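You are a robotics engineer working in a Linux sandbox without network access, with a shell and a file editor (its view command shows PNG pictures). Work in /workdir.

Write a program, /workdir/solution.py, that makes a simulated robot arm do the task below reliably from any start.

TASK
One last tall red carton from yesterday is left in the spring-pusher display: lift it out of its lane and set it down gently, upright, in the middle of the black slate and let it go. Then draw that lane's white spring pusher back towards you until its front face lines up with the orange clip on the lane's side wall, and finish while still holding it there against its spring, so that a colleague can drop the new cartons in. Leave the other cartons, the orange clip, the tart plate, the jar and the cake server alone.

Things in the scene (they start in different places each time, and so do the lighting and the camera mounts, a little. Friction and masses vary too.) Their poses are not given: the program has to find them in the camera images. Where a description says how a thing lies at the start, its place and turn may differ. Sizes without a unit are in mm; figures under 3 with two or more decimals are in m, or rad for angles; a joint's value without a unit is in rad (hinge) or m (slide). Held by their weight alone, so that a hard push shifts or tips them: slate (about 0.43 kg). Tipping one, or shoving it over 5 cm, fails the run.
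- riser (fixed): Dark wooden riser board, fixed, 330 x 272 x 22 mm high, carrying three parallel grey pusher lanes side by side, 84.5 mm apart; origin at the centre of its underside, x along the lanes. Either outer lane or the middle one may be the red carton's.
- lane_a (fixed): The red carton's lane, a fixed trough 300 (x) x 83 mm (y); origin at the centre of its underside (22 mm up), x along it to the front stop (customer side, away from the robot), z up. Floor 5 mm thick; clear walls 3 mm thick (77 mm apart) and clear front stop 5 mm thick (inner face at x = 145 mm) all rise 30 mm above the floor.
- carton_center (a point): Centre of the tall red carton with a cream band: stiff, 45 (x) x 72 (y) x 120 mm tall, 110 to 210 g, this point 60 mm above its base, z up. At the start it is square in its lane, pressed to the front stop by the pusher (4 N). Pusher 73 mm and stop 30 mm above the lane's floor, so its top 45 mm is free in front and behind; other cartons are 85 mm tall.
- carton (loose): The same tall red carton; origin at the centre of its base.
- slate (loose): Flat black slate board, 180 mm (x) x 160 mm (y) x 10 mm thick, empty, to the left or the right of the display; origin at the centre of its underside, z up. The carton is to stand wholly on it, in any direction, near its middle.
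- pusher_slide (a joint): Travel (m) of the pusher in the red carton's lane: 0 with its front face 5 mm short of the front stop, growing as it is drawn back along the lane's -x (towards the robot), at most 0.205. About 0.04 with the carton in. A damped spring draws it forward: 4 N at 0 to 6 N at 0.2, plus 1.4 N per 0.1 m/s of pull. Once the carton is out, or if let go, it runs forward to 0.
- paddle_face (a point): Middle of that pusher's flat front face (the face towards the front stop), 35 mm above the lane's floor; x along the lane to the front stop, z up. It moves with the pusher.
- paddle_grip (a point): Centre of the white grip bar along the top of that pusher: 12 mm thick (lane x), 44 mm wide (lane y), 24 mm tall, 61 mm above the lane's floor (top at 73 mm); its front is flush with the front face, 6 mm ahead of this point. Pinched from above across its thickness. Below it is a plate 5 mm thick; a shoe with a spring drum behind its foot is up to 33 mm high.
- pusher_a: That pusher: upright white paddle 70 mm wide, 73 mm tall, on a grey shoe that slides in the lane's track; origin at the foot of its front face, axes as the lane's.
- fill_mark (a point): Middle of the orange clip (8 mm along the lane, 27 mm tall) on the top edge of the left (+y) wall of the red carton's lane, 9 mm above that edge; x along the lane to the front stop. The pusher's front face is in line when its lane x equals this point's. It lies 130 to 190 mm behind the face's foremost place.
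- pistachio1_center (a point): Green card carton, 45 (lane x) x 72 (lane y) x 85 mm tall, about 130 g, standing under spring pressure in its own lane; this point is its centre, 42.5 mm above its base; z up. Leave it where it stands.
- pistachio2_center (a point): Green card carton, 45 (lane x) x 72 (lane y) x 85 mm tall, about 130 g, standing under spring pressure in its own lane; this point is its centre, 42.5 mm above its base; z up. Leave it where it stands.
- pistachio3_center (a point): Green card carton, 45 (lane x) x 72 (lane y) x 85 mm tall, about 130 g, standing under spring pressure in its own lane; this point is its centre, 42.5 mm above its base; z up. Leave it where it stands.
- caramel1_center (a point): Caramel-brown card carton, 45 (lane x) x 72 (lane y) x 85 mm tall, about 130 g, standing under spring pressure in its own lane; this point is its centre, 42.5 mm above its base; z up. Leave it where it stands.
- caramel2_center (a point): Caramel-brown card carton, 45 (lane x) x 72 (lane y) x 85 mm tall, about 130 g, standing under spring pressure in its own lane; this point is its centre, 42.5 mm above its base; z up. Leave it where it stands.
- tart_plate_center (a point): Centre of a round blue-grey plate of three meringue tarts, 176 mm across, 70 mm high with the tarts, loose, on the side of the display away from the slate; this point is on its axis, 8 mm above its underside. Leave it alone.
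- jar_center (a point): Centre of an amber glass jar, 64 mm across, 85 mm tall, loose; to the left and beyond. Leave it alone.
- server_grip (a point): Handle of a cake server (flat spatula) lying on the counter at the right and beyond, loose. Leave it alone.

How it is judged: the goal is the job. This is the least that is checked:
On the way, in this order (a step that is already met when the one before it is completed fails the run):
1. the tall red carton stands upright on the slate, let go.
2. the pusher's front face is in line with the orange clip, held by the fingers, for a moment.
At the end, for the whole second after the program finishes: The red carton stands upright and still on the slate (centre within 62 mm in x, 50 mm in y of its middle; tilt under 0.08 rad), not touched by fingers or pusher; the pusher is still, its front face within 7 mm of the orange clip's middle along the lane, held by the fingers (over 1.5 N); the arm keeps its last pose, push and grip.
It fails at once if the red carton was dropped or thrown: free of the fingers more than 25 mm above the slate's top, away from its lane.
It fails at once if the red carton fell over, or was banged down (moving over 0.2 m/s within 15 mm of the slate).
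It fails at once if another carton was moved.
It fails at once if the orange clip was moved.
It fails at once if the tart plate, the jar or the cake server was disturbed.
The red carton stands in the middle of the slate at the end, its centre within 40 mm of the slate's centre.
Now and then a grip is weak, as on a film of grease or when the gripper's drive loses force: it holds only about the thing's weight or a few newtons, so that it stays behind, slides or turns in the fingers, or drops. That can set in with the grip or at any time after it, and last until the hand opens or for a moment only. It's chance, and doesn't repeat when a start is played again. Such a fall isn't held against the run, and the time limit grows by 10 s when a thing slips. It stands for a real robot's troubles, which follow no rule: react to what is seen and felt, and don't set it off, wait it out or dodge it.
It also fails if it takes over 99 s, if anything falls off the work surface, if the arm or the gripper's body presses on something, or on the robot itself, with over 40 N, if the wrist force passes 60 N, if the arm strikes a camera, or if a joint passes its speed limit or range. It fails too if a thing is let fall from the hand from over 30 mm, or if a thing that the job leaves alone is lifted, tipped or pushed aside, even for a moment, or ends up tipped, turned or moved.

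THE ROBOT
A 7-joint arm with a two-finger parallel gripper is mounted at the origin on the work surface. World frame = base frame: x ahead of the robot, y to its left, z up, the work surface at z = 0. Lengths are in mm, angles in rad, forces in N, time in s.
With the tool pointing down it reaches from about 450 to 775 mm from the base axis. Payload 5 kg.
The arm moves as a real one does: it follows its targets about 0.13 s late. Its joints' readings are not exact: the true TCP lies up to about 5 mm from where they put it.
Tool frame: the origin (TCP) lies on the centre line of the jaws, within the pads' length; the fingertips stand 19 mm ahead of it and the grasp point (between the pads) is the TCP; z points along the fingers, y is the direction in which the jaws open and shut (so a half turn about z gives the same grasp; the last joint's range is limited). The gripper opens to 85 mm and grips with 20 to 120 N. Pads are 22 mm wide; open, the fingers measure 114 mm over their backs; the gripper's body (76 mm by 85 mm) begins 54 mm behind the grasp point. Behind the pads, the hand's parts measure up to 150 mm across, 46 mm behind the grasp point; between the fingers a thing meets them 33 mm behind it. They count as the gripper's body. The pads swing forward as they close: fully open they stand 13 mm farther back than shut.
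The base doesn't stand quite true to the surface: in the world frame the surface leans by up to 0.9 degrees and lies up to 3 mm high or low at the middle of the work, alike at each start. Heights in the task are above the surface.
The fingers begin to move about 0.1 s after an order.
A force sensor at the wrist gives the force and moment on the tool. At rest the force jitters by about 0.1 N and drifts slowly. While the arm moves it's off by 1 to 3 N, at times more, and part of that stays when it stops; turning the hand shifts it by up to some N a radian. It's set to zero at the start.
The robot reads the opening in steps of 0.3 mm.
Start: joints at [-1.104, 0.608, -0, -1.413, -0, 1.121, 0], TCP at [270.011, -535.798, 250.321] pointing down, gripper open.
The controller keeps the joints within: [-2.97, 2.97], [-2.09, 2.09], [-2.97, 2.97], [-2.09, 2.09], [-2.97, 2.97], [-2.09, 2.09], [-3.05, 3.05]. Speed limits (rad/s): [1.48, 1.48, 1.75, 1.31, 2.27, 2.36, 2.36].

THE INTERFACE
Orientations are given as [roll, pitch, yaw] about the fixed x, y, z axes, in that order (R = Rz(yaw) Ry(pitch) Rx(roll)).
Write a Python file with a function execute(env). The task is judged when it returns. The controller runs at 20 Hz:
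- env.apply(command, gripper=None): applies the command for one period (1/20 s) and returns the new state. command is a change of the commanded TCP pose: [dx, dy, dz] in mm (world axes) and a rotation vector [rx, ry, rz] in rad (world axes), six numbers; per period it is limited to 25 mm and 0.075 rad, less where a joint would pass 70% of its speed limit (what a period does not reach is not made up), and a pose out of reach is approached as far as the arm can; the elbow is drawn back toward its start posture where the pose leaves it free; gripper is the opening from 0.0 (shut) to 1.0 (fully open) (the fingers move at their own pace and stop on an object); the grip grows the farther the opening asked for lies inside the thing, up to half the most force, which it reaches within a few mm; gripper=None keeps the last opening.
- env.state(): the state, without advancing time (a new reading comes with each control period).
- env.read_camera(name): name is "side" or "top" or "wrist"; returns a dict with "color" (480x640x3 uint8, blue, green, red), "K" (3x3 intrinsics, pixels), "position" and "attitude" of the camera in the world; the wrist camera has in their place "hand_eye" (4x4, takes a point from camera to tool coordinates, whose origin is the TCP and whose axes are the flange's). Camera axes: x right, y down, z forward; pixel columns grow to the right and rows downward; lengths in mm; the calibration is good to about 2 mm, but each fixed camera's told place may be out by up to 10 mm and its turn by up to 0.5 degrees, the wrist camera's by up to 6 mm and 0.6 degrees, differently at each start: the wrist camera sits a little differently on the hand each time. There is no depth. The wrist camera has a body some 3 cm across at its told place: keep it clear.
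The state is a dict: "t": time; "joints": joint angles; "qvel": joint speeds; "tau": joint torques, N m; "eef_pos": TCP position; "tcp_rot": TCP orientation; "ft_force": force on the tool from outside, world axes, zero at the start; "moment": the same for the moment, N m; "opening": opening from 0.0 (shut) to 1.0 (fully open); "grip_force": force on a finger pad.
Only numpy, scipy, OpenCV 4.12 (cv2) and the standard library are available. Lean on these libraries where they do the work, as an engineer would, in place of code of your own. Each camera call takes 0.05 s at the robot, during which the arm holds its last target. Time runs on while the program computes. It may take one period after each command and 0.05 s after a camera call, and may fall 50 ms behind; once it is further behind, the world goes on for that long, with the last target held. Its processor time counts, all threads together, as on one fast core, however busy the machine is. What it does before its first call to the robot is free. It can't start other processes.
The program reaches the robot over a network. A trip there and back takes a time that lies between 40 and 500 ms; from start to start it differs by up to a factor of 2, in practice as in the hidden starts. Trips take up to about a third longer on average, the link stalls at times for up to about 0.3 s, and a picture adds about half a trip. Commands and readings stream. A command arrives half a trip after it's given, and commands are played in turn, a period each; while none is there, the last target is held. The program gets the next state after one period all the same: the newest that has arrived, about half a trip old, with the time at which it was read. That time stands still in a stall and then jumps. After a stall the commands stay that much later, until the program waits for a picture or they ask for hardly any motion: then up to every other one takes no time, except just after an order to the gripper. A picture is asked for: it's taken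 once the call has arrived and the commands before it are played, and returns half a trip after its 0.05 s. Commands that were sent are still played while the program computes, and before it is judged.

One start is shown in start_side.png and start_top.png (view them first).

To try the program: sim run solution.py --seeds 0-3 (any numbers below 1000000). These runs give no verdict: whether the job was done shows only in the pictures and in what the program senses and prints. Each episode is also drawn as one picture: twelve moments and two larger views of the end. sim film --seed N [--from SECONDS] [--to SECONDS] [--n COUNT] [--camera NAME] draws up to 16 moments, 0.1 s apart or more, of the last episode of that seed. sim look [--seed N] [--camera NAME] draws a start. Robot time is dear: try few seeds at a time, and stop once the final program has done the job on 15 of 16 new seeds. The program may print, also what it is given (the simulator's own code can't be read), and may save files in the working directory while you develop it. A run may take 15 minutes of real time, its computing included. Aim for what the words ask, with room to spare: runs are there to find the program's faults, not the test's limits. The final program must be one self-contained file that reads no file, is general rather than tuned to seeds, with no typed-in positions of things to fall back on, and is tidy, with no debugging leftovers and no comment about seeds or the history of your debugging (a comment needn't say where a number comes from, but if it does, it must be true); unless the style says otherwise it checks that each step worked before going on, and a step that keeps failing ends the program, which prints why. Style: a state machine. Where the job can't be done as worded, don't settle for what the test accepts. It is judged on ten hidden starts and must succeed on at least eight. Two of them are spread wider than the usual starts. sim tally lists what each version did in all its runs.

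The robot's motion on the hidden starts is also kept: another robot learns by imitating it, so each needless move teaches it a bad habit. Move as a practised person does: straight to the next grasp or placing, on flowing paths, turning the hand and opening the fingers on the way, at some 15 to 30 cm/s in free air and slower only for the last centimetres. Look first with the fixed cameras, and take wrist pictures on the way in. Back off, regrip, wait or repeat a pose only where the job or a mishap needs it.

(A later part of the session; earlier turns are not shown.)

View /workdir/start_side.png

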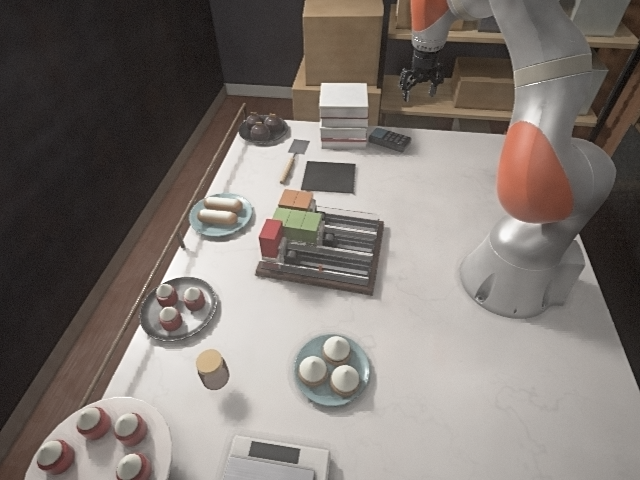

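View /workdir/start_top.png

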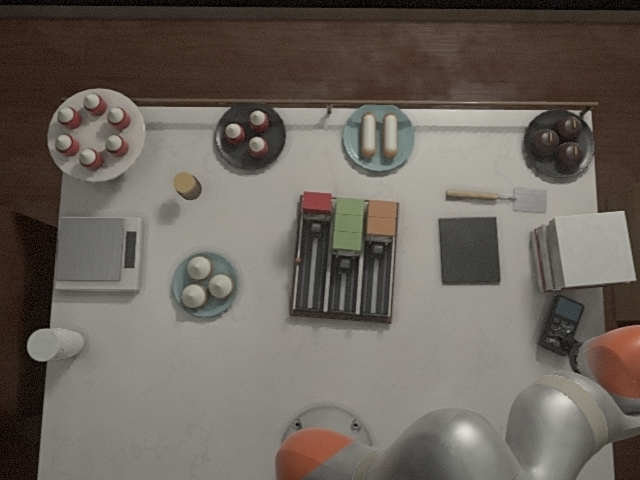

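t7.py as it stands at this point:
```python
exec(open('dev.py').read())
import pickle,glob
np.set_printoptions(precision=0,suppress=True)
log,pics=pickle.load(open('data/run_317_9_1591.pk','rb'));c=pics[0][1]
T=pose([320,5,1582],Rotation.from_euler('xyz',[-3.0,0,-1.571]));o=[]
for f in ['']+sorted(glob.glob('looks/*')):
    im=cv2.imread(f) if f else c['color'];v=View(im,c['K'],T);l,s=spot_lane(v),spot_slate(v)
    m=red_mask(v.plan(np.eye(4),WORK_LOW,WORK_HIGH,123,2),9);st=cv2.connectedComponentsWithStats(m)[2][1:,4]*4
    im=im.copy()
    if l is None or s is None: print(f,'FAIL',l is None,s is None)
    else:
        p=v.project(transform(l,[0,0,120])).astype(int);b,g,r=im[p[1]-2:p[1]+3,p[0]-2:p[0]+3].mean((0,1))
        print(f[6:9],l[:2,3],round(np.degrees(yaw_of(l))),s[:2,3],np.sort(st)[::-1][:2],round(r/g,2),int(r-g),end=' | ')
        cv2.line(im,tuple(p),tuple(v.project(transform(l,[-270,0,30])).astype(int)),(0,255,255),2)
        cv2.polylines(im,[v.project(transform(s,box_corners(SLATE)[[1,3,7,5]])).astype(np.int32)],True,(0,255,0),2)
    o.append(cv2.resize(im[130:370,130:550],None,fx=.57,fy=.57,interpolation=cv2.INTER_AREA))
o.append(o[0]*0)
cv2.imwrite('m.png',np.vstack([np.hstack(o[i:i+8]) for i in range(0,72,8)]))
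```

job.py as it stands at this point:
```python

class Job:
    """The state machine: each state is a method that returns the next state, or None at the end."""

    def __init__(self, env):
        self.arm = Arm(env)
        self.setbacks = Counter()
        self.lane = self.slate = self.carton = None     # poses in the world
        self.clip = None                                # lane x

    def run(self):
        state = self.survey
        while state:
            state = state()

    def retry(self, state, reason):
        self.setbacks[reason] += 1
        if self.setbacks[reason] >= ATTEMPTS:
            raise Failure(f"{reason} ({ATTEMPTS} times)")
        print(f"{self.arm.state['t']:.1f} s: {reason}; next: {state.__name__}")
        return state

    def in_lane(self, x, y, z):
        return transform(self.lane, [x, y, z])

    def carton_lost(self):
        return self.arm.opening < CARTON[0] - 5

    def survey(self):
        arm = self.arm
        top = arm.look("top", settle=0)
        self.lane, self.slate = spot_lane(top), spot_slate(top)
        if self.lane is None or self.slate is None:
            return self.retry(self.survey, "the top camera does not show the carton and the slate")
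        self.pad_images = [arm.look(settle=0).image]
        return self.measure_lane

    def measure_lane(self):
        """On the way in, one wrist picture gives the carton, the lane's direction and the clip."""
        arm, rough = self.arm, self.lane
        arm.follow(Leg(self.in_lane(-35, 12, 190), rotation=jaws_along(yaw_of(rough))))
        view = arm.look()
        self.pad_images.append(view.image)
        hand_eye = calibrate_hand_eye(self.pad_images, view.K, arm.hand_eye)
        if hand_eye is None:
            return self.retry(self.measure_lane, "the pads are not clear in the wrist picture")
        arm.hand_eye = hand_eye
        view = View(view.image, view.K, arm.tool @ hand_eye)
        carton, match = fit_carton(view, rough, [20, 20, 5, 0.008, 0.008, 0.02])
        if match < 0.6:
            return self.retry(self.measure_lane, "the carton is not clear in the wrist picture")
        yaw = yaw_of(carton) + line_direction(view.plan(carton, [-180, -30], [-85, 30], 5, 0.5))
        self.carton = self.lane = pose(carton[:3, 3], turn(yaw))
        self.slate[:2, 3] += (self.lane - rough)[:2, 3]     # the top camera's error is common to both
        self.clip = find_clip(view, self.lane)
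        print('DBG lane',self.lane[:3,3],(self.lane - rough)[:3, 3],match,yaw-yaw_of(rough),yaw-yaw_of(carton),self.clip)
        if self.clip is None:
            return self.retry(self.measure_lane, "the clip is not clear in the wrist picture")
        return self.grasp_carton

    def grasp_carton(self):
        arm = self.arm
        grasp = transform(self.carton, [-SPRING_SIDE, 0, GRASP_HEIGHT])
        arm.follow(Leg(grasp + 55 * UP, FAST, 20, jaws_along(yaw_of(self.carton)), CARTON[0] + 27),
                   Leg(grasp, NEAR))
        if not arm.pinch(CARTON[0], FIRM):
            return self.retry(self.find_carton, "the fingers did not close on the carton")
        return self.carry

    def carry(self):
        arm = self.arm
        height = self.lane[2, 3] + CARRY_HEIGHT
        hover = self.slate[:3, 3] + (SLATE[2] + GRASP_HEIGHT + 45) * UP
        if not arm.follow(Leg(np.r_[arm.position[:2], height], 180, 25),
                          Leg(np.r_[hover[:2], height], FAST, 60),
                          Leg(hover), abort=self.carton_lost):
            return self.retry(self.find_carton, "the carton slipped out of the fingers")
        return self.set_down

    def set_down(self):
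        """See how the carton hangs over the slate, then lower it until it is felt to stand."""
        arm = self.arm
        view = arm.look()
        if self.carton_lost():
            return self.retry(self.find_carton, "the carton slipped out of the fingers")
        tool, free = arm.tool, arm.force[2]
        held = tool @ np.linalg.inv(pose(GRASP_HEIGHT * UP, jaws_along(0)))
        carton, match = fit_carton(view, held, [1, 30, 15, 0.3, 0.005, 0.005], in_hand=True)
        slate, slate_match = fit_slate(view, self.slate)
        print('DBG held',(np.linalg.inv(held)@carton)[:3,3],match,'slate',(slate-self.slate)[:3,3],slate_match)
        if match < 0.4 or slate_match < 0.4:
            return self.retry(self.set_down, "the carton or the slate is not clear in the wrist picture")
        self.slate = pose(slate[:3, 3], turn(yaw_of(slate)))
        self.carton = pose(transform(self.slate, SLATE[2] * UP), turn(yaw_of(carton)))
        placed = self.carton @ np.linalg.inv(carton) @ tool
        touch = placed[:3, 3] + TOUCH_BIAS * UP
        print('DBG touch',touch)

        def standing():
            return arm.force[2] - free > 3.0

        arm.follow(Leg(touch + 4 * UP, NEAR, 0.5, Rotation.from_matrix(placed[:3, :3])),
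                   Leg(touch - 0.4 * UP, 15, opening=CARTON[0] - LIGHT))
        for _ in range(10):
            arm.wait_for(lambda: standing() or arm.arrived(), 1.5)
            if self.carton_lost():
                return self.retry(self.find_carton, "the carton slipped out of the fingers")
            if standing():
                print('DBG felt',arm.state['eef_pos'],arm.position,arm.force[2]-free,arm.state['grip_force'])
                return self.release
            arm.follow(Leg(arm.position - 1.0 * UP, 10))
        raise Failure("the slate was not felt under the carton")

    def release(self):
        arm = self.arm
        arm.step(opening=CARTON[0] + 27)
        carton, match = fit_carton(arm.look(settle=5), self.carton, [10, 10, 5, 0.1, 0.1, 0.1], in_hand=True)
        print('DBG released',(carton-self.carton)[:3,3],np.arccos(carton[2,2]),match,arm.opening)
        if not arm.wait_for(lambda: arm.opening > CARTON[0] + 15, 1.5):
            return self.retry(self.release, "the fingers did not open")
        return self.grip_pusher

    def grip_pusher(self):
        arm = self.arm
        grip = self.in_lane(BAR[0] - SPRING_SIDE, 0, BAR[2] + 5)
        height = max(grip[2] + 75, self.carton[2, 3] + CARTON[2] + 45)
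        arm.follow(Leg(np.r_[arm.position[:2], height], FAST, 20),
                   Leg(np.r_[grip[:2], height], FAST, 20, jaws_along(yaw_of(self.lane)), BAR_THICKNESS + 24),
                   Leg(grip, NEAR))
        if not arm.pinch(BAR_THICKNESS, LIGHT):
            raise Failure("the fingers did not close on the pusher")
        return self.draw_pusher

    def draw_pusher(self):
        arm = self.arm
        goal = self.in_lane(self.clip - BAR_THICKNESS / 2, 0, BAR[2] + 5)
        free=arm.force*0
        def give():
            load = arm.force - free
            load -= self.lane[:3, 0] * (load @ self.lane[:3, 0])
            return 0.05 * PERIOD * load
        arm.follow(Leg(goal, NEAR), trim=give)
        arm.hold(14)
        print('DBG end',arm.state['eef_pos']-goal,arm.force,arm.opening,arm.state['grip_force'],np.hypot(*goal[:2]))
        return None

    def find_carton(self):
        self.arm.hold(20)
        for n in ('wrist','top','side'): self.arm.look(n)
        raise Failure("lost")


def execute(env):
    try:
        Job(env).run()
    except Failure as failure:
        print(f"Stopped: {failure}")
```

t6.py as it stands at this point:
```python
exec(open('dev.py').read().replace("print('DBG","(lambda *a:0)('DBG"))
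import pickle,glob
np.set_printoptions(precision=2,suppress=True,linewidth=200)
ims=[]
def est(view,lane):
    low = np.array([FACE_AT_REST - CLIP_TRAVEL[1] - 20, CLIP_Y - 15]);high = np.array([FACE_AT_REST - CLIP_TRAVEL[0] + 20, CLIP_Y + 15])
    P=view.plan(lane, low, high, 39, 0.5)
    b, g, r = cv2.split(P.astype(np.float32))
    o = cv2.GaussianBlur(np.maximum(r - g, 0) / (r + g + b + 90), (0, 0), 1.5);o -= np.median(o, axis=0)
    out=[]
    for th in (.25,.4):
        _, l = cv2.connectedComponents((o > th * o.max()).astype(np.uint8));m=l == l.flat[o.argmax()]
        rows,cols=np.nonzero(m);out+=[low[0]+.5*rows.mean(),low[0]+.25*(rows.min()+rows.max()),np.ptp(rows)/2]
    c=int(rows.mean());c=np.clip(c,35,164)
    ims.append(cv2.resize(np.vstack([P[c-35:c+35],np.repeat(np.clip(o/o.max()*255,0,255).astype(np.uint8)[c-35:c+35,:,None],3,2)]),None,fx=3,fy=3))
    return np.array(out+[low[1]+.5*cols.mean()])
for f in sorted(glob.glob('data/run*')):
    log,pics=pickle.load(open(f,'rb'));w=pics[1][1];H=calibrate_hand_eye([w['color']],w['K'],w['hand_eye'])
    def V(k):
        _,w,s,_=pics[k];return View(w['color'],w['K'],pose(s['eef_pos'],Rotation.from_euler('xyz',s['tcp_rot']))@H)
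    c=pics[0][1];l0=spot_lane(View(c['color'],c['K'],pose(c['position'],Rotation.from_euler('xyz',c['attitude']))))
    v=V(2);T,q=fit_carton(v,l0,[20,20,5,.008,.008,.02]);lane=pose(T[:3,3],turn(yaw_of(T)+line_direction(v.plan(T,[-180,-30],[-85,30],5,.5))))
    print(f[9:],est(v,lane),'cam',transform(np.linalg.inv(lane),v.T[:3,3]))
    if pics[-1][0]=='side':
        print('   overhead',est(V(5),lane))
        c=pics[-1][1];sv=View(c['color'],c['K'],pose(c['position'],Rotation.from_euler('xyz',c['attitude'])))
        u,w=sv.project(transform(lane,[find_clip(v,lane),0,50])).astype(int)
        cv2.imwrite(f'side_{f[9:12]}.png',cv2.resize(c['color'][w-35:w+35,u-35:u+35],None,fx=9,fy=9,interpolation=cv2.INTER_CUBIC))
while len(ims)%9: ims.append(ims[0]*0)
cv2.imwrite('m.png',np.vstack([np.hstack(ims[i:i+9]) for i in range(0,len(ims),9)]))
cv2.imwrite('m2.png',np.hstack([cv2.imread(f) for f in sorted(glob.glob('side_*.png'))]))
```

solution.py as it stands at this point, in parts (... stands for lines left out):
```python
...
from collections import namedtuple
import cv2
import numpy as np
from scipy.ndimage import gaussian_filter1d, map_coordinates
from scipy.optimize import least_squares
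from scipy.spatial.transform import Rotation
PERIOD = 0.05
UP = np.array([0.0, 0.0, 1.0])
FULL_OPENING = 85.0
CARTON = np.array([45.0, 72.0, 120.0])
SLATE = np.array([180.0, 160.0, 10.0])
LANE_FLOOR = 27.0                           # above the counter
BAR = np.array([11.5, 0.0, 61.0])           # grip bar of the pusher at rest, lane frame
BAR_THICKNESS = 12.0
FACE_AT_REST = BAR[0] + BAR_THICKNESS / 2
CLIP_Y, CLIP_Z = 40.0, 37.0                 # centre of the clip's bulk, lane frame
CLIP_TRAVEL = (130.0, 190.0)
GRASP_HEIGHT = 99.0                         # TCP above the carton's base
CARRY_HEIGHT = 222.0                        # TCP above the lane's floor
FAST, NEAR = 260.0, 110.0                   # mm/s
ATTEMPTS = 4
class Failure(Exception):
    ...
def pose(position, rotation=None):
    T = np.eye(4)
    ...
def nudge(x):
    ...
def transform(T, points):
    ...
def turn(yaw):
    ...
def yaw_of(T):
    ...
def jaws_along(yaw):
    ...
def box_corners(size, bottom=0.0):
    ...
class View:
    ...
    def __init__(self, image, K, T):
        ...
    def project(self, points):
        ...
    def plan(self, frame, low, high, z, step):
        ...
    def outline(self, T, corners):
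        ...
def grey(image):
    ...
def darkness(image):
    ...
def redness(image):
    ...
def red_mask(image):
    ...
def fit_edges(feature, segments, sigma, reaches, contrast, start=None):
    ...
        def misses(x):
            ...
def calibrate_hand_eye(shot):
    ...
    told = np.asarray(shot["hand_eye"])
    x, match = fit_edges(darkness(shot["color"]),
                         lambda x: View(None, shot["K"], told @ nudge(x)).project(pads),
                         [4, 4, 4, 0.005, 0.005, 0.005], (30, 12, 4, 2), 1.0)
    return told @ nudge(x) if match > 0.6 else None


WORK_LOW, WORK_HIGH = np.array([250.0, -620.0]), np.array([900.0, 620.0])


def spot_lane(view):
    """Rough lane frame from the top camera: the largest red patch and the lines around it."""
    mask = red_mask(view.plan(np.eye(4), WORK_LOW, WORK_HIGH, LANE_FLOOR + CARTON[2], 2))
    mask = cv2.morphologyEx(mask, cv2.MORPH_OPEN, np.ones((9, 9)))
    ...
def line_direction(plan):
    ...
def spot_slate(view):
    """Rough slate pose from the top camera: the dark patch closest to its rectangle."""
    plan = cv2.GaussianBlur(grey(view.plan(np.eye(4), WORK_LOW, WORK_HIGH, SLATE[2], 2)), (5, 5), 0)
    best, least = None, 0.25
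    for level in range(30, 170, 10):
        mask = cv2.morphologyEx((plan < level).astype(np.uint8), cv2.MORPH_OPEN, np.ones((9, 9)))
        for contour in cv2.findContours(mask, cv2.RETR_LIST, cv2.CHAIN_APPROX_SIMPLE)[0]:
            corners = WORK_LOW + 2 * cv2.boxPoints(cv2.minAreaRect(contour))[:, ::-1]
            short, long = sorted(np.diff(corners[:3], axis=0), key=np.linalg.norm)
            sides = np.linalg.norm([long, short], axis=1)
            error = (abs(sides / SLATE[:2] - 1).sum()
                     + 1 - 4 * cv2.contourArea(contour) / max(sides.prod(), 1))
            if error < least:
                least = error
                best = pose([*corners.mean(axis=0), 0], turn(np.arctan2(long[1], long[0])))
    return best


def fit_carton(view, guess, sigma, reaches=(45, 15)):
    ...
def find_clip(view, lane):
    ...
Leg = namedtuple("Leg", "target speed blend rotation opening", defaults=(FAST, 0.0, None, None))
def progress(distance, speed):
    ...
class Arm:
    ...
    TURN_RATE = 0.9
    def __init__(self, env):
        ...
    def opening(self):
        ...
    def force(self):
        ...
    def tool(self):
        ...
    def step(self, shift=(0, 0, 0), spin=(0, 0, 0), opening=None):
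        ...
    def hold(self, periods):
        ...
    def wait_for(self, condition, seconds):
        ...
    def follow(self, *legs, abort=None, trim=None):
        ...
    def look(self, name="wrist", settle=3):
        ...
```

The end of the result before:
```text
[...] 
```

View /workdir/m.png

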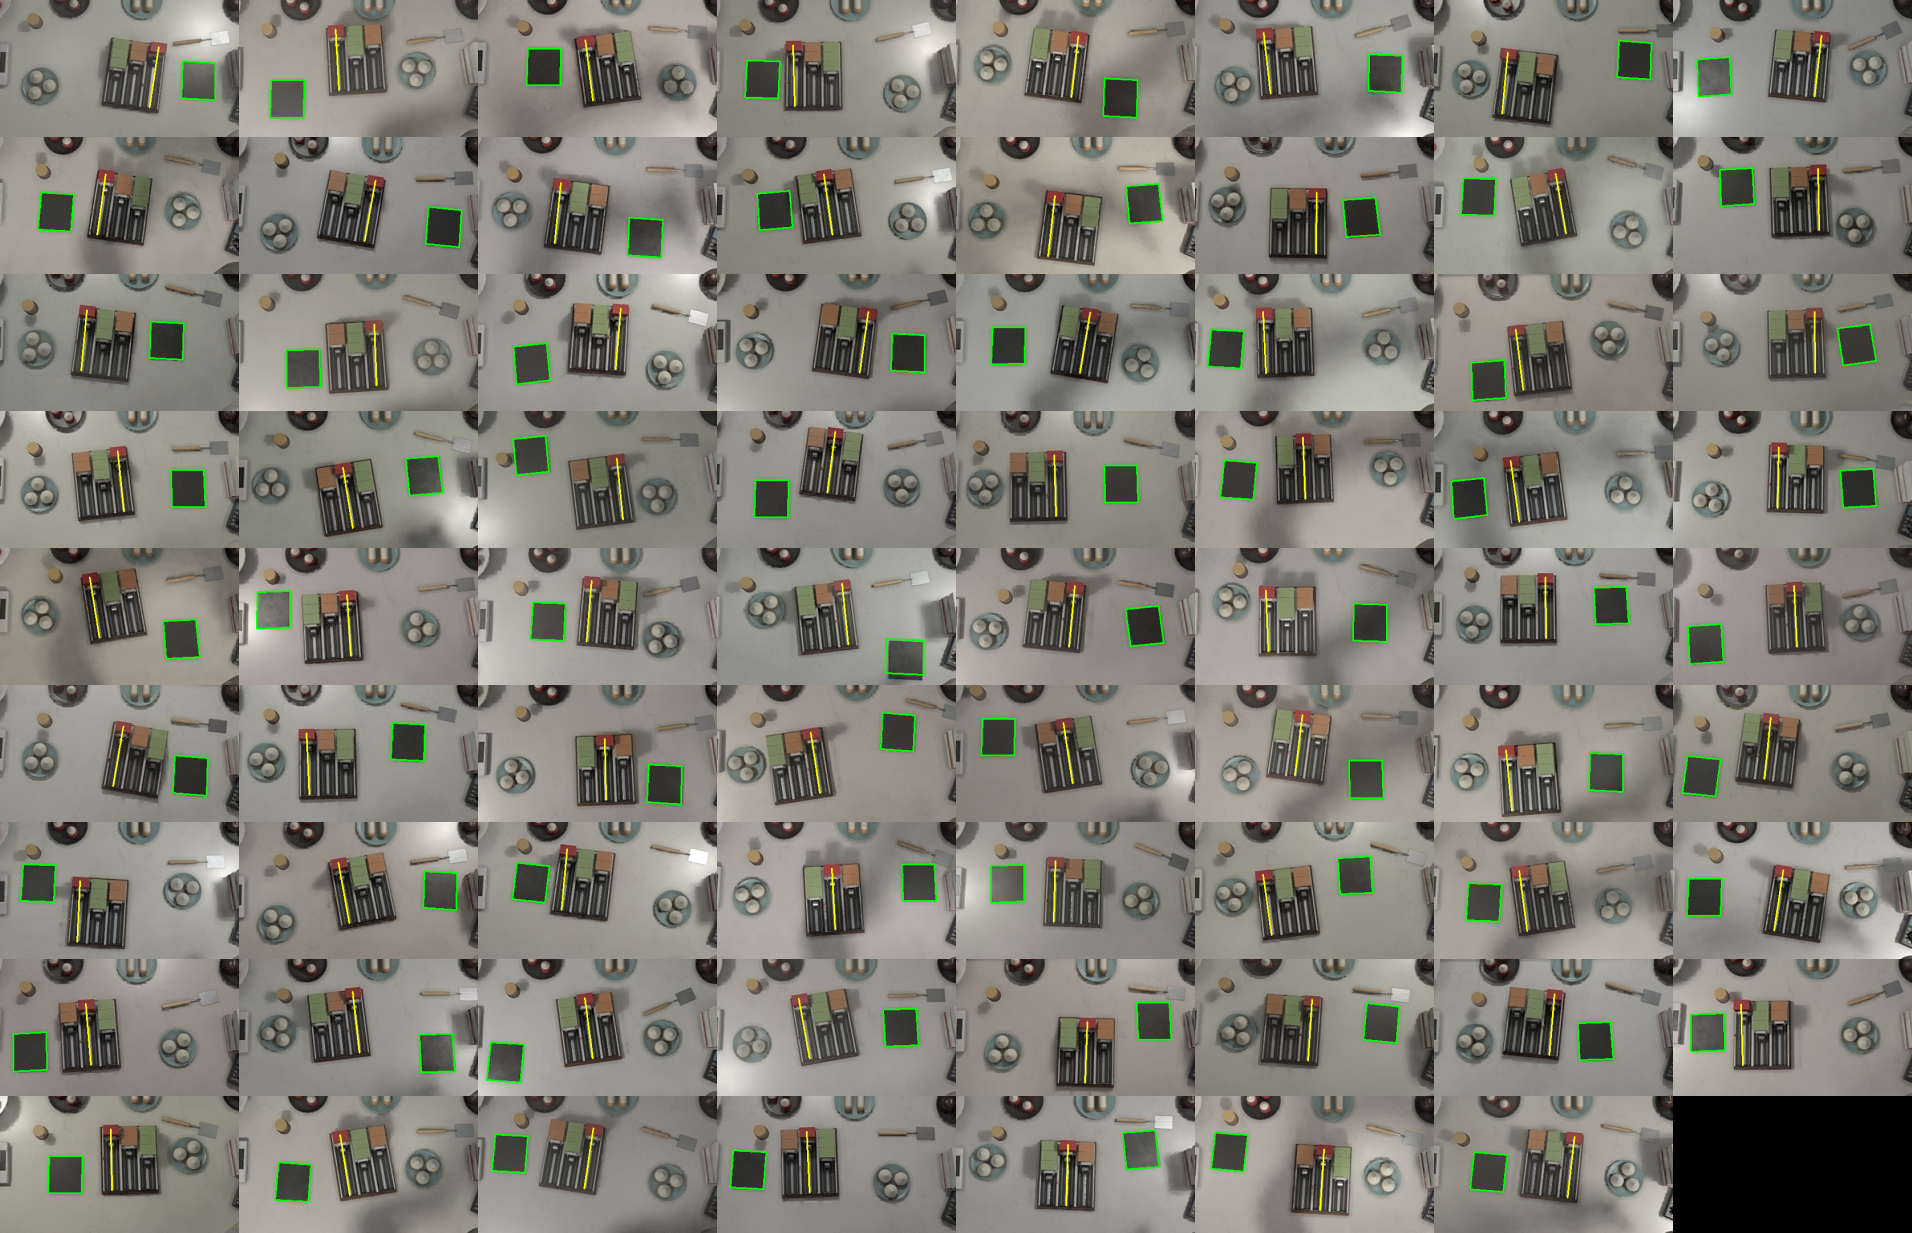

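```bash
cd /workdir; python3 - <<'E'
s=open('dev.py').read()
def rep(a,b):
    global s
    assert s.count(a)==1,a
    s=s.replace(a,b)
rep("np.array([250.0, -620.0])","np.array([170.0, -620.0])")
rep("Rough slate pose from the top camera","Rough slate pose from a fixed camera")
rep('''        if self.lane is None or self.slate is None:
            return self.retry(self.survey, "the top camera does not show the carton and the slate")''','''        if self.slate is None:
            self.slate = spot_slate(self.arm.fixed_view("side"))
        if self.lane is None or self.slate is None:
            return self.retry(self.survey, "the fixed cameras do not show the carton and the slate")''')
rep('''    edges = view.outline(guess, box_corners(SLATE))
    x, match = fit_edges(darkness(view.image),
                         lambda x: view.project(transform(guess @ nudge(x), edges)),
                         [10, 10, 5, 0.008, 0.008, 0.03], (30, 10, 4, 2), 1.5)
    return''','''    feature, edges = darkness(view.image), view.outline(guess, box_corners(SLATE))
    for reaches in ((30, 10, 4, 2), (70, 30, 10, 4, 2)):
        x, match = fit_edges(feature, lambda x: view.project(transform(guess @ nudge(x), edges)),
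                             [10, 10, 5, 0.008, 0.008, 0.03], reaches, 1.5)
        if match > 0.55:
            break
    return''')
rep('''        if match < 0.5 or slate_match < 0.4:
            return self.retry(self.set_down, "the carton or the slate is not clear in the wrist picture")
        self.slate = pose(slate[:3, 3], turn(yaw_of(slate)))
''','''        if match < 0.5:
            return self.retry(self.set_down, "the held carton is not clear in the wrist picture")
        if slate_match > 0.55:
            self.slate, margin = pose(slate[:3, 3], turn(yaw_of(slate))), 0.0
        else:                               # only the rough pose is known: feel for the slate
            margin = 6.0
''')
rep("pose(TOUCH_BIAS * UP) @","pose((TOUCH_BIAS + margin) * UP) @")
rep("doubt=4)","doubt=4 + 2 * margin)")
open('dev.py','w').write(s)
E
python3 t7.py | grep -c FAIL
mk(){ (cat dev.py; echo "COND='$1';OPEN=$2;LEN=$3;ESC=$4"; cat inj.py inj3.py wrap.py) > probe.py; }
mk 'd>0.8' 48 6 0; sim run probe.py --seeds 13,14;  mk 'h>50' 48 6 1; sim run probe.py --seeds 15
```

```text
0
seed 13: ran (30.97 s, 0.27 s of it while the program computed)
  peaks (forces smoothed over 0.04 s; joint_speed as a share of its limit): {'wrist_N': 15.97, 'joint_speed': 0.41}
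  printed:
    DBG cal [-2.23 -0.61  3.08] 1.0 1
    DBG clip 0.11531009 767 37
    DBG lane [653.02  69.96  27.56] [-11.28  -1.1    0.56] 1.0 0.16475454615919372 -144.15840938722295
    10.0 s: the carton slipped out; next: find_carton
    DBG fallen 0.934463827128868 [ 502.88 -323.04   72.07] [-0.01  0.    1.  ]
    DBG upright [ 504.25 -323.29    8.29] 0.024225954061893415
    DBG held [-0.31  1.96  5.11] 0.01207957865033248 0.945054945054945 slate [ 3.19 -2.29  1.96] 0.74
    DBG felt [-0.06  0.07 -0.48] 5.191010222363886 12.44180515408516
    DBG released [ 0.37 -0.15  1.92] 0.014229131002572074 1.0
    DBG end [ 0.42  0.15 -0.31] [ 6.25  2.21 -5.27] 25.12675644028103 2.8734304988756776 506.9252685761316 12.0
    27.9 s: the fingers lost their hold on the pusher; next: regrip_pusher
    DBG end [ 0.86  0.16 -0.  ] [6.47 1.3  8.29] 11.824355971896955 11.883635893464088 506.9252685761316 12.0
    Done: the carton stands on the slate and the pusher is held at the clip.
    /workdir/data/run_341_4_1592.pk
seed 14: ran (16.12 s, 0.35 s of it while the program computed)
  peaks (forces smoothed over 0.04 s; joint_speed as a share of its limit): {'wrist_N': 10.51, 'joint_speed': 0.43}
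  printed:
    DBG cal [-0.93 -2.45  0.66] 0.9767441860465116 1
    DBG clip 0.15098573 836 35
    DBG lane [577.01 115.8   27.46] [ 3.85 -4.78  0.46] 0.9857142857142858 0.018844809068920314 -131.89952153110048
    9.4 s: the carton slipped out; next: find_carton
    DBG fallen 0.5874622097538432 [651.31 405.89  25.13] [ 0.48  0.88 -0.02]
    14.3 s: the carton is not upright; next: stand_carton_up
    Stopped: the carton lies so that the arm cannot stand it up
    /workdir/data/run_338_9_1582.pk
seed 13 drawn, picture: /workdir/pics/film_34_13.png
seed 14 drawn, picture: /workdir/pics/film_34_14.png
2 run
seed 15: ran (36.4 s, 0.18 s of it while the program computed)
  peaks (forces smoothed over 0.04 s; joint_speed as a share of its limit): {'wrist_N': 24.18, 'joint_speed': 0.49}
  printed:
    DBG cal [5.62 0.19 4.21] 1.0 1
    DBG clip 0.16409485 896 41
    DBG lane [ 596.63 -196.55   28.76] [ 3.69 -0.31  1.76] 1.0 -0.12486833776164113 -170.64620535714286
    7.0 s: the carton slipped out; next: look_again
    DBG again [-0.03  1.11 -0.06] 0.012089285903008963 1.0
    11.4 s: the carton slipped out; next: look_again
    DBG again [-0.22  0.42  0.12] 0.012749874178525735 1.0
    DBG held [ 0.16 -2.16  1.45] 0.009763387948602693 0.9659090909090909 slate [ 4.02 -3.52  1.74] 0.81
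    DBG felt [-0.06  0.06 -0.19] 9.054252625232612 11.605686843395233
    DBG released [ 0.13 -0.36  2.87] 0.0041005757199456825 0.9438202247191011
    DBG end [ 0.07 -0.04 -0.15] [-0.1   0.09  0.43] 11.52874707259953 0.0 456.0829974349372 12.0
    26.0 s: the fingers lost their hold on the pusher; next: regrip_pusher
    DBG end [ 0.49 -0.31 -1.23] [  5.39  -3.7  -15.79] 11.824355971896955 11.254962757229805 456.0829974349372 12.0
    Done: the carton stands on the slate and the pusher is held at the clip.
    /workdir/data/run_317_9_1591.pk
seed 15 drawn, picture: /workdir/pics/film_35_15.png
1 run
```

```bash
cd /workdir; python3 - <<'E'
s=open('dev.py').read()
def rep(a,b):
    global s
    assert s.count(a)==1,a
    s=s.replace(a,b)
rep('''    """Joints 5 to 7 at this tool pose with the elbow up; NaN if it is out of reach."""
    wrist = shoulder_to_wrist(tool)
    reach = np.linalg.norm(wrist)
    if not LEAST_REACH <= reach <= UPPER_ARM + FOREARM - 15:
        return np.full(3, np.nan)
    pitch = (np.arccos(wrist[2] / reach)
             + np.arccos((reach ** 2 + FOREARM ** 2 - UPPER_ARM ** 2) / (2 * reach * FOREARM)))
''','''    """Joints 5 to 7 at this tool pose with the elbow up."""
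    wrist, bend = shoulder_to_wrist(tool), elbow_bend(tool)
    pitch = (np.arccos(wrist[2] / np.linalg.norm(wrist))
             + np.arctan2(UPPER_ARM * np.sin(bend), FOREARM + UPPER_ARM * np.cos(bend)))
''')
rep('''    joints = np.unwrap([wrist_joints(tool) for tool in poses_between(start, end)], axis=0)
    return bool(np.all((joints > [-2.7, 0.4, -2.85]) & (joints < [2.7, 1.95, 2.85])))''','''    tools = poses_between(start, end)
    reaches = [np.linalg.norm(shoulder_to_wrist(tool)) for tool in tools]
    if min(reaches[1:]) < LEAST_REACH or reaches[-1] > MOST_REACH:
        return False
    joints = np.unwrap([wrist_joints(tool) for tool in tools], axis=0)
    return bool(np.all((joints > [-2.7, 0.4, -2.85]) & (joints < [2.7, 1.95, 2.85])))''')
rep("LEAST_REACH = 418.0                         # shoulder to wrist, elbow just short of its limit","LEAST_REACH, MOST_REACH = 418.0, 805.0      # shoulder to wrist, elbow just short of its limits")
rep('''        grasp = self.carton @ pose([-SPRING''','''        self.lost_at = self.carton[:2, 3]
        grasp = self.carton @ pose([-SPRING''')
rep('''            self.lost_at = self.carton[:2, 3]
            return self.find_carton''','''            return self.find_carton''')
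rep("self.hand_eye = None                # the told one is used until this is set","self.hand_eye = None                # set once the wrist camera is calibrated")
rep("# (x, y) where the carton left the fingers","# (x, y) where the carton was last known")
open('dev.py','w').write(s)
open('solution.py','w').write(''.join(l for l in s.splitlines(True) if "print('DBG" not in l))
E
python3 -c "
from solution import *
print(wrist_joints(pose([270.011,-535.798,250.321],Rotation.from_euler('xyz',[np.pi,0,-1.104]))))"; python3 -m pyflakes solution.py; awk 'length>110' solution.py; wc -l solution.py; sed -n '/the job$/,$p' solution.py
mk(){ (cat dev.py; echo "COND='$1';OPEN=$2;LEN=$3;ESC=$4"; cat inj.py wrap.py) > probe.py; }
mk 'd>0.6' 48 6 0; sim run probe.py --seeds 121,134
```

```text
[ 0.00000000e+00  1.12038187e+00 -2.65197440e-07]
842 solution.py
# ---------------------------------------------------------------- the job

class Job:
    """The state machine: each state is a method that returns the next state, or None at the end.

    survey > measure_lane > grasp_carton > carry > set_down > release > grip_pusher > draw_pusher
    After a mishap: look_again, find_carton, stand_carton_up, regrip_pusher.
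    """

    def __init__(self, env):
        self.arm = Arm(env)
        self.setbacks = Counter()
        self.pad_images = []
        self.lane = self.slate = self.carton = None     # poses in the world
        self.clip = None                                # lane x
        self.lost_at = None                             # (x, y) where the carton was last known
        self.bar_width = BAR_THICKNESS                  # as the pads meet it

    def run(self):
        state = self.survey
        while state:
            state = state()

    def retry(self, state, reason):
        self.setbacks[reason] += 1
        if self.setbacks[reason] >= ATTEMPTS:
            raise Failure(f"{reason} ({ATTEMPTS} times)")
        print(f"{self.arm.state['t']:.1f} s: {reason}; next: {state.__name__}")
        return state

    # ---- the carton

    def survey(self):
        top = self.arm.fixed_view("top")
        self.lane, self.slate = spot_lane(top), spot_slate(top)
        if self.slate is None:
            self.slate = spot_slate(self.arm.fixed_view("side"))
        if self.lane is None or self.slate is None:
            return self.retry(self.survey, "the fixed cameras do not show the carton and the slate")
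        self.pad_images.append(self.arm.shoot("wrist")["color"])
        return self.measure_lane

    def measure_lane(self):
        """On the way in, one wrist picture gives the carton, the lane's direction and the clip."""
        arm, rough = self.arm, self.lane
        station = [-50 - 12 * self.setbacks.total(), 12, 190]
        arm.follow(Leg(transform(rough, station), rotation=jaws_along(yaw_of(rough))))
        shot = arm.shoot("wrist", settle=3)
        self.pad_images.append(shot["color"])
        arm.hand_eye = calibrate_hand_eye(self.pad_images, shot["K"], np.asarray(shot["hand_eye"]))
        if arm.hand_eye is None:
            return self.retry(self.measure_lane, "the pads are not clear in the wrist picture")
        view = View(shot["color"], shot["K"], arm.tool @ arm.hand_eye)
        carton, match = fit_carton(view, rough, [20, 20, 5, 0.008, 0.008, 0.02])
        if match < 0.6:
            return self.retry(self.measure_lane, "the carton is not clear in the wrist picture")
        yaw = yaw_of(carton) + line_direction(view.plan(carton, [-180, -30], [-85, 30], 5, 0.5))
        self.carton = self.lane = pose(carton[:3, 3], turn(yaw))
        self.slate[:2, 3] += (self.lane - rough)[:2, 3]     # the top camera errs alike for both
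        self.clip = find_clip(view, self.lane)
        if self.clip is None:
            return self.retry(self.measure_lane, "the clip is not clear in the wrist picture")
        return self.grasp_carton

    def grasp_carton(self):
        arm = self.arm
        self.lost_at = self.carton[:2, 3]
        grasp = self.carton @ pose([-SPRING_SIDE, 0, 0]) @ TOP_GRIP
        arm.follow(Leg(transform(grasp, -55 * UP), FAST, 20, rotation_of(grasp), CARTON[0] + 27),
                   Leg(grasp[:3, 3], NEAR))
        if not arm.pinch(CARTON[0], FIRM):
            return self.retry(self.look_again, "the fingers did not close on the carton")
        return self.carry

    def carton_lost(self, width=CARTON[0]):
        """Whether the fingers have closed on nothing; notes where the carton was last felt."""
        if self.arm.opening < width - 3:
            return True
        self.lost_at = self.arm.tool[:2, 3]
        return False

    def carry(self):
        arm = self.arm
        hover = transform(self.slate, (SLATE[2] + GRASP_HEIGHT + HOVER) * UP)
        over_slate = np.linalg.norm(arm.position[:2] - hover[:2]) < SLATE[1] / 2
        height = max(hover[2] if over_slate else self.lane[2, 3] + CARRY_HEIGHT, arm.position[2] + 30)
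        if not arm.follow(Leg(np.r_[arm.position[:2], height], BRISK, 25),
                          Leg(np.r_[hover[:2], height], FAST, 60, jaws_along(yaw_of(self.carton))),
                          Leg(hover), abort=self.carton_lost):
            stayed = np.linalg.norm(self.lost_at - self.carton[:2, 3]) < 10
            return self.retry(self.look_again if stayed else self.find_carton, "the carton slipped out")
        return self.set_down

    def set_down(self):
        """See how the carton hangs over the slate and stand it on the middle."""
        arm = self.arm
        view = arm.wrist_view()
        if self.carton_lost():
            return self.retry(self.find_carton, "the carton slipped out")
        carton, match = fit_carton(view, arm.tool @ np.linalg.inv(TOP_GRIP),
                                   [1, 30, 15, 0.3, 0.005, 0.005], in_hand=True)
        slate, slate_match = fit_slate(view, self.slate)
        if match < 0.5:
            return self.retry(self.set_down, "the held carton is not clear in the wrist picture")
        if slate_match > 0.55:
            self.slate, margin = pose(slate[:3, 3], turn(yaw_of(slate))), 0.0
        else:                               # only the rough pose is known: feel for the slate
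            margin = 6.0
        self.carton = pose(transform(self.slate, SLATE[2] * UP), turn(yaw_of(carton)))
        touch = pose((TOUCH_BIAS + margin) * UP) @ self.carton @ np.linalg.inv(carton) @ arm.tool
        if not self.lower(touch, doubt=4 + 2 * margin):
            return self.retry(self.find_carton, "the carton slipped out")
        return self.release

    def lower(self, touch, doubt):
        """Go down to the tool pose `touch`; False if the carton is lost on the way.

        Until the slate is felt, go on for up to `doubt` mm.  The arm is stiff, so the grip is
        eased: the pads then slide before the push grows hard.
        """
        arm, point, hanging = self.arm, touch[:3, 3], self.arm.force[2]
        width = arm.opening + arm.state["grip_force"] / PAD_STIFFNESS

        def standing():
            return arm.force[2] - hanging > 3.0

        arm.follow(Leg(point + 16 * UP, NEAR, 8, rotation_of(touch)),
                   Leg(point + 3 * UP, 70, 1, opening=width - LIGHT),
                   Leg(point - 0.6 * UP, 15))
        arm.wait_for(lambda: standing() or arm.arrived(), 1.5)
        while not standing() and arm.holds(width) and point[2] - arm.position[2] < doubt:
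            arm.follow(Leg(arm.position - 1.2 * UP, 12))
            arm.wait_for(lambda: standing() or arm.arrived(), 1.5)
        return standing() or arm.holds(width)

    def release(self):
        """Open the fingers; the picture taken meanwhile shows whether the carton stands."""
        arm = self.arm
        arm.step(opening=CARTON[0] + 27)
        view = arm.wrist_view(settle=6)
        if not arm.wait_for(lambda: arm.opening > CARTON[0] + 15, 1.5):
            return self.retry(self.release, "the fingers did not open")
        carton, match = fit_carton(view, self.carton, [10, 10, 5, 0.1, 0.1, 0.1], in_hand=True)
        if match < 0.5 or not self.placed(carton):
            return self.retry(self.find_carton, "the carton does not stand in the middle of the slate")
        return self.grip_pusher

    def placed(self, carton):
        offset = carton[:3, 3] - transform(self.slate, SLATE[2] * UP)
        return tilt_of(carton) < 0.1 and np.linalg.norm(offset[:2]) < 20 and abs(offset[2]) < 10

    # ---- the pusher

    def bar_grip(self, face):
        """Tool pose on the grip bar when the pusher's face is at lane x `face`, and its lean.

        The hand leans forward just enough to keep the wrist within reach at the clip.
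        """
        def leaning(face, lean):
            bar = pose([face - BAR_THICKNESS / 2, BAR[1], BAR[2]], Rotation.from_euler("y", lean))
            return self.lane @ bar @ pose(5 * UP, jaws_along(0))

        for lean in np.arange(0, 0.25, 0.01):
            if np.linalg.norm(shoulder_to_wrist(leaning(self.clip, lean))) >= LEAST_REACH:
                return leaning(face, lean), lean
        raise Failure("the clip is too near the robot to be reached")

    def grip_pusher(self):
        arm = self.arm
        grip, lean = self.bar_grip(FACE_AT_REST - SPRING_SIDE)
        self.bar_width = BAR_THICKNESS + 21 * lean
        above = transform(grip, -75 * UP)
        above[2] = max(above[2], self.carton[2, 3] + CARTON[2] + 45)
        arm.follow(Leg(np.r_[arm.position[:2], max(above[2], arm.position[2])], FAST, 20),
                   Leg(above, FAST, 20, rotation_of(grip), BAR_THICKNESS + 24),
                   Leg(grip[:3, 3], NEAR))
        if not arm.pinch(self.bar_width, LIGHT):
            return self.retry(self.regrip_pusher, "the fingers did not close on the pusher")
        return self.draw_pusher

    def draw_pusher(self):
        """Pull along the lane with a light grip, giving way to any load across it."""
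        arm, along = self.arm, self.lane[:3, 0]
        goal = self.bar_grip(self.clip)[0][:3, 3]

        def give_way():
            return 0.06 * PERIOD * (arm.force - along * (arm.force @ along))

        def in_line():
            return abs((arm.tool[:3, 3] - goal) @ along) < 1.5

        arm.follow(Leg(arm.position + along * ((goal - arm.position) @ along), NEAR), trim=give_way)
        arm.wait_for(in_line, 1.5)
        for _ in range(4):
            arm.step(give_way())
        if not arm.holds(self.bar_width):
            return self.retry(self.regrip_pusher, "the fingers lost their hold on the pusher")
        if not in_line():
            arm.catch_up()
            return self.retry(self.draw_pusher, "the pusher did not reach the clip")
        print("Done: the carton stands on the slate and the pusher is held at the clip.")
        return None

    def regrip_pusher(self):
        """Open and close again; if the bar is not between the fingers, fetch it from the front."""
        arm = self.arm
        opening = min(max(arm.opening + 10, BAR_THICKNESS + 24), FULL_OPENING)
        arm.step(opening=opening)
        arm.wait_for(lambda: arm.opening > opening - 2, 1.5)
        if arm.pinch(self.bar_width, LIGHT):
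            return self.draw_pusher
        arm.step(opening=BAR_THICKNESS + 24)
        return self.grip_pusher

    # ---- getting a lost carton back

    def look_again(self):
        """The carton left the fingers where it was picked up: see whether it still stands there."""
        arm = self.arm
        station = transform(self.carton, [0, 12, 190])
        arm.step(opening=FULL_OPENING)
        arm.follow(Leg(np.r_[arm.position[:2], max(station[2], arm.position[2])], FAST, 20), Leg(station))
        carton, match = fit_carton(arm.wrist_view(), self.carton, [15, 10, 15, 0.03, 0.06, 0.05])
        if match < 0.75 or tilt_of(carton) > 0.3:
            return self.find_carton
        self.carton = carton
        return self.grasp_carton

    def find_carton(self):
        """Look down from two places to learn where and how the carton came to rest."""
        arm, spot, sightings = self.arm, self.lost_at, []
        height, downward = self.lane[2, 3] + 290, jaws_along(yaw_of(self.lane))
        arm.step(opening=FULL_OPENING)
        arm.hold(4)
        arm.follow(Leg(transform(pose(arm.position, arm.rotation), -50 * UP)))
        for side in (1, -1, 1, -1, 1):
            arm.follow(Leg(np.r_[arm.position[:2], height], FAST, 60),
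                       Leg(np.r_[spot + 45 * side * self.lane[:2, 0], height], rotation=downward))
            arm.catch_up()
            view = arm.wrist_view(settle=0)
            hull = red_hull(view)
            if hull is None:
                spot = spot_carton(arm.fixed_view("side"), 40)
                if spot is None:
                    raise Failure("the carton is nowhere to be seen")
                continue
            spot = view.point_at(hull.mean(axis=0), 60)[:2]
            if np.all((hull > 3) & (hull < [636, 305])):        # clear of the border and the fingers
                sightings.append((view, hull))
            if len(sightings) == 2:
                break
        self.lost_at = spot
        carton = fit_fallen_carton(sightings) if sightings else None
        if carton is None:
            return self.retry(self.find_carton, "the pictures do not show how the carton lies")
        if tilt_of(carton) < 0.35:
            carton = fit_carton(sightings[-1][0], pose(carton[:3, 3], turn(yaw_of(carton))),
                                [10, 10, 10, 0.03, 0.03, 0.05])[0]
        self.carton = carton
        if self.placed(carton):
            return self.grip_pusher
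        if tilt_of(carton) > 0.35:
            return self.retry(self.stand_carton_up, "the carton is not upright")
        if not within_reach(arm.tool, carton @ TOP_GRIP) or carton[:3, 0] @ self.lane[:3, 0] < -0.5:
            self.carton = carton @ pose([0, 0, 0], turn(np.pi))
        return self.grasp_carton

    def plan_righting(self):
        """Tool poses (pick, place) that bring the fallen carton to the slate, and the width gripped.

        The hand leans towards the carton's top to pick it up, and the other way to stand it up.
        Failing that, the carton is laid on the slate side-on to the robot, for another go.
        """
        carton, start = self.carton, self.arm.tool
        across = int(abs(carton[2, 1]) < abs(carton[2, 0]))     # the more level of its x and y
        upper = np.eye(3)[1 - across] * np.sign(carton[2, 1 - across])
        depth = CARTON[1 - across]
        middle = transform(self.slate, SLATE[2] * UP)

        def grip(height, slant, side):
            fingers, jaws = -np.cos(slant) * UP - np.sin(slant) * upper, side * np.eye(3)[across]
            return pose(height * UP + (depth / 2 - 12) * upper,
                        Rotation.from_matrix(np.c_[np.cross(jaws, fingers), jaws, fingers]))

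        options = []
        for side in (1, -1):
            for slant, yaw in product((0.85, 1.0, 1.15, 1.3), np.arange(16) * np.pi / 8):
                held = grip(CARTON[2] - 22, slant, side)
                place = pose(middle, turn(yaw)) @ held
                camera_below = place[2, 0] < 0
                options.append((slant * (4 + 2 * camera_below), carton @ held, place))
            for yaw in np.arctan2(middle[1], middle[0]) + np.array([0, np.pi]):
                options.append((100, carton @ grip(CARTON[2] / 2, np.pi / 2, side),
                                pose(middle + (depth - 12) * UP, jaws_along(yaw))))

        def effort(option):
            cost, pick, place = option
            return cost + sum((rotation_of(pick) * rotation_of(T).inv()).magnitude() for T in (start, place))

        for _, pick, place in sorted(options, key=effort):
            route = start, self.raised(pick), pick, self.raised(pick), self.raised(place), place
            if pick[2, 2] < -0.6 and all(map(within_reach, route, route[1:])):
                return pick, place, CARTON[across]
        raise Failure("the carton lies so that the arm cannot stand it up")

    def raised(self, tool):
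        return pose([*tool[:2, 3], self.lane[2, 3] + CARRY_HEIGHT + 20], rotation_of(tool))

    def stand_carton_up(self):
        arm = self.arm
        pick, place, width = self.plan_righting()
        arm.follow(Leg(self.raised(pick)[:3, 3], BRISK, rotation=rotation_of(pick)))
        arm.catch_up()
        free = arm.force
        if not arm.follow(Leg(transform(pick, -55 * UP), BRISK, 15, rotation_of(pick)), Leg(pick[:3, 3], 40),
                          abort=lambda: np.linalg.norm(arm.force - free) > 12):
            return self.retry(self.find_carton, "something is in the way of the fallen carton")
        if not arm.pinch(width, FIRM):
            return self.retry(self.find_carton, "the fingers did not close on the carton")
        if not arm.follow(Leg(self.raised(pick)[:3, 3], BRISK, 20),
                          Leg(self.raised(place)[:3, 3], BRISK, 20, rotation_of(place)),
                          Leg(place[:3, 3] + 35 * UP, BRISK), abort=lambda: self.carton_lost(width)):
            return self.retry(self.find_carton, "the carton slipped out")
        arm.catch_up()
        if not self.lower(pose(9 * UP) @ place, doubt=15):
            return self.retry(self.find_carton, "the carton slipped out")
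        self.lost_at = self.slate[:2, 3]
        return self.find_carton


def execute(env):
    try:
        Job(env).run()
    except Failure as failure:
        print(f"Stopped: {failure}")
seed 121: ran (38.39 s, 0.43 s of it while the program computed)
  peaks (forces smoothed over 0.04 s; joint_speed as a share of its limit): {'wrist_N': 13.58, 'joint_speed': 0.52}
  printed:
    DBG cal [-2.84  3.1   3.54] 1.0 1
    DBG clip 0.19439599 699 32
    DBG lane [578.41 122.86  26.12] [ 9.11 15.32 -0.88] 0.8450704225352113 0.11206334075184439 -155.05650929899858
    8.9 s: the carton slipped out; next: find_carton
    DBG fallen 0.3973325978649389 [508.19 238.55  25.34] [ 1.    0.03 -0.05]
    13.3 s: the carton is not upright; next: stand_carton_up
    DBG righting [-0.45 -0.01 -0.89] [ 0.65 -0.65 -0.41] 72.0
    DBG felt [-0.01  0.01 -5.52] 3.0333487746652192 23.982143998146057
    DBG fallen 1.340944755957478 [354.69 271.67  68.49] [-0.01 -0.04  1.  ]
    36.7 s: the carton is not upright; next: stand_carton_up
    Stopped: the carton lies so that the arm cannot stand it up
    /workdir/data/run_315_-3_1579.pk
seed 134: stopped at 22.05 s: the arm or the gripper's body pressed on something with over 40 N (gripper body on lane_a_c1) (22.05 s, 0.2 s of it while the program computed)
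  peaks (forces smoothed over 0.04 s; joint_speed as a share of its limit): {'wrist_N': 44.77, 'joint_speed': 0.43}
  printed:
    DBG cal [ 4.75  3.66 -1.42] 0.926829268292683 1
    DBG clip 0.1541848 858 36
    DBG lane [647.93 -69.91  28.36] [ 3.51 18.9   1.36] 0.8309859154929577 0.1049463090716895 -154.43939393939394
    9.5 s: the carton slipped out; next: find_carton
    DBG fallen 0.591532050640453 [ 474.89 -206.6    23.44] [-0.06  1.    0.03]
    17.0 s: the carton is not upright; next: stand_carton_up
    DBG righting [ 0.03 -0.64 -0.77] [ 0.    0.75 -0.66] 72.0
    /workdir/data/run_328_7_1578.pk
seed 121 drawn, picture: /workdir/pics/film_37_121.png
seed 134 drawn, picture: /workdir/pics/film_37_134.png
2 run
```

View /workdir/pics/film_37_121.png

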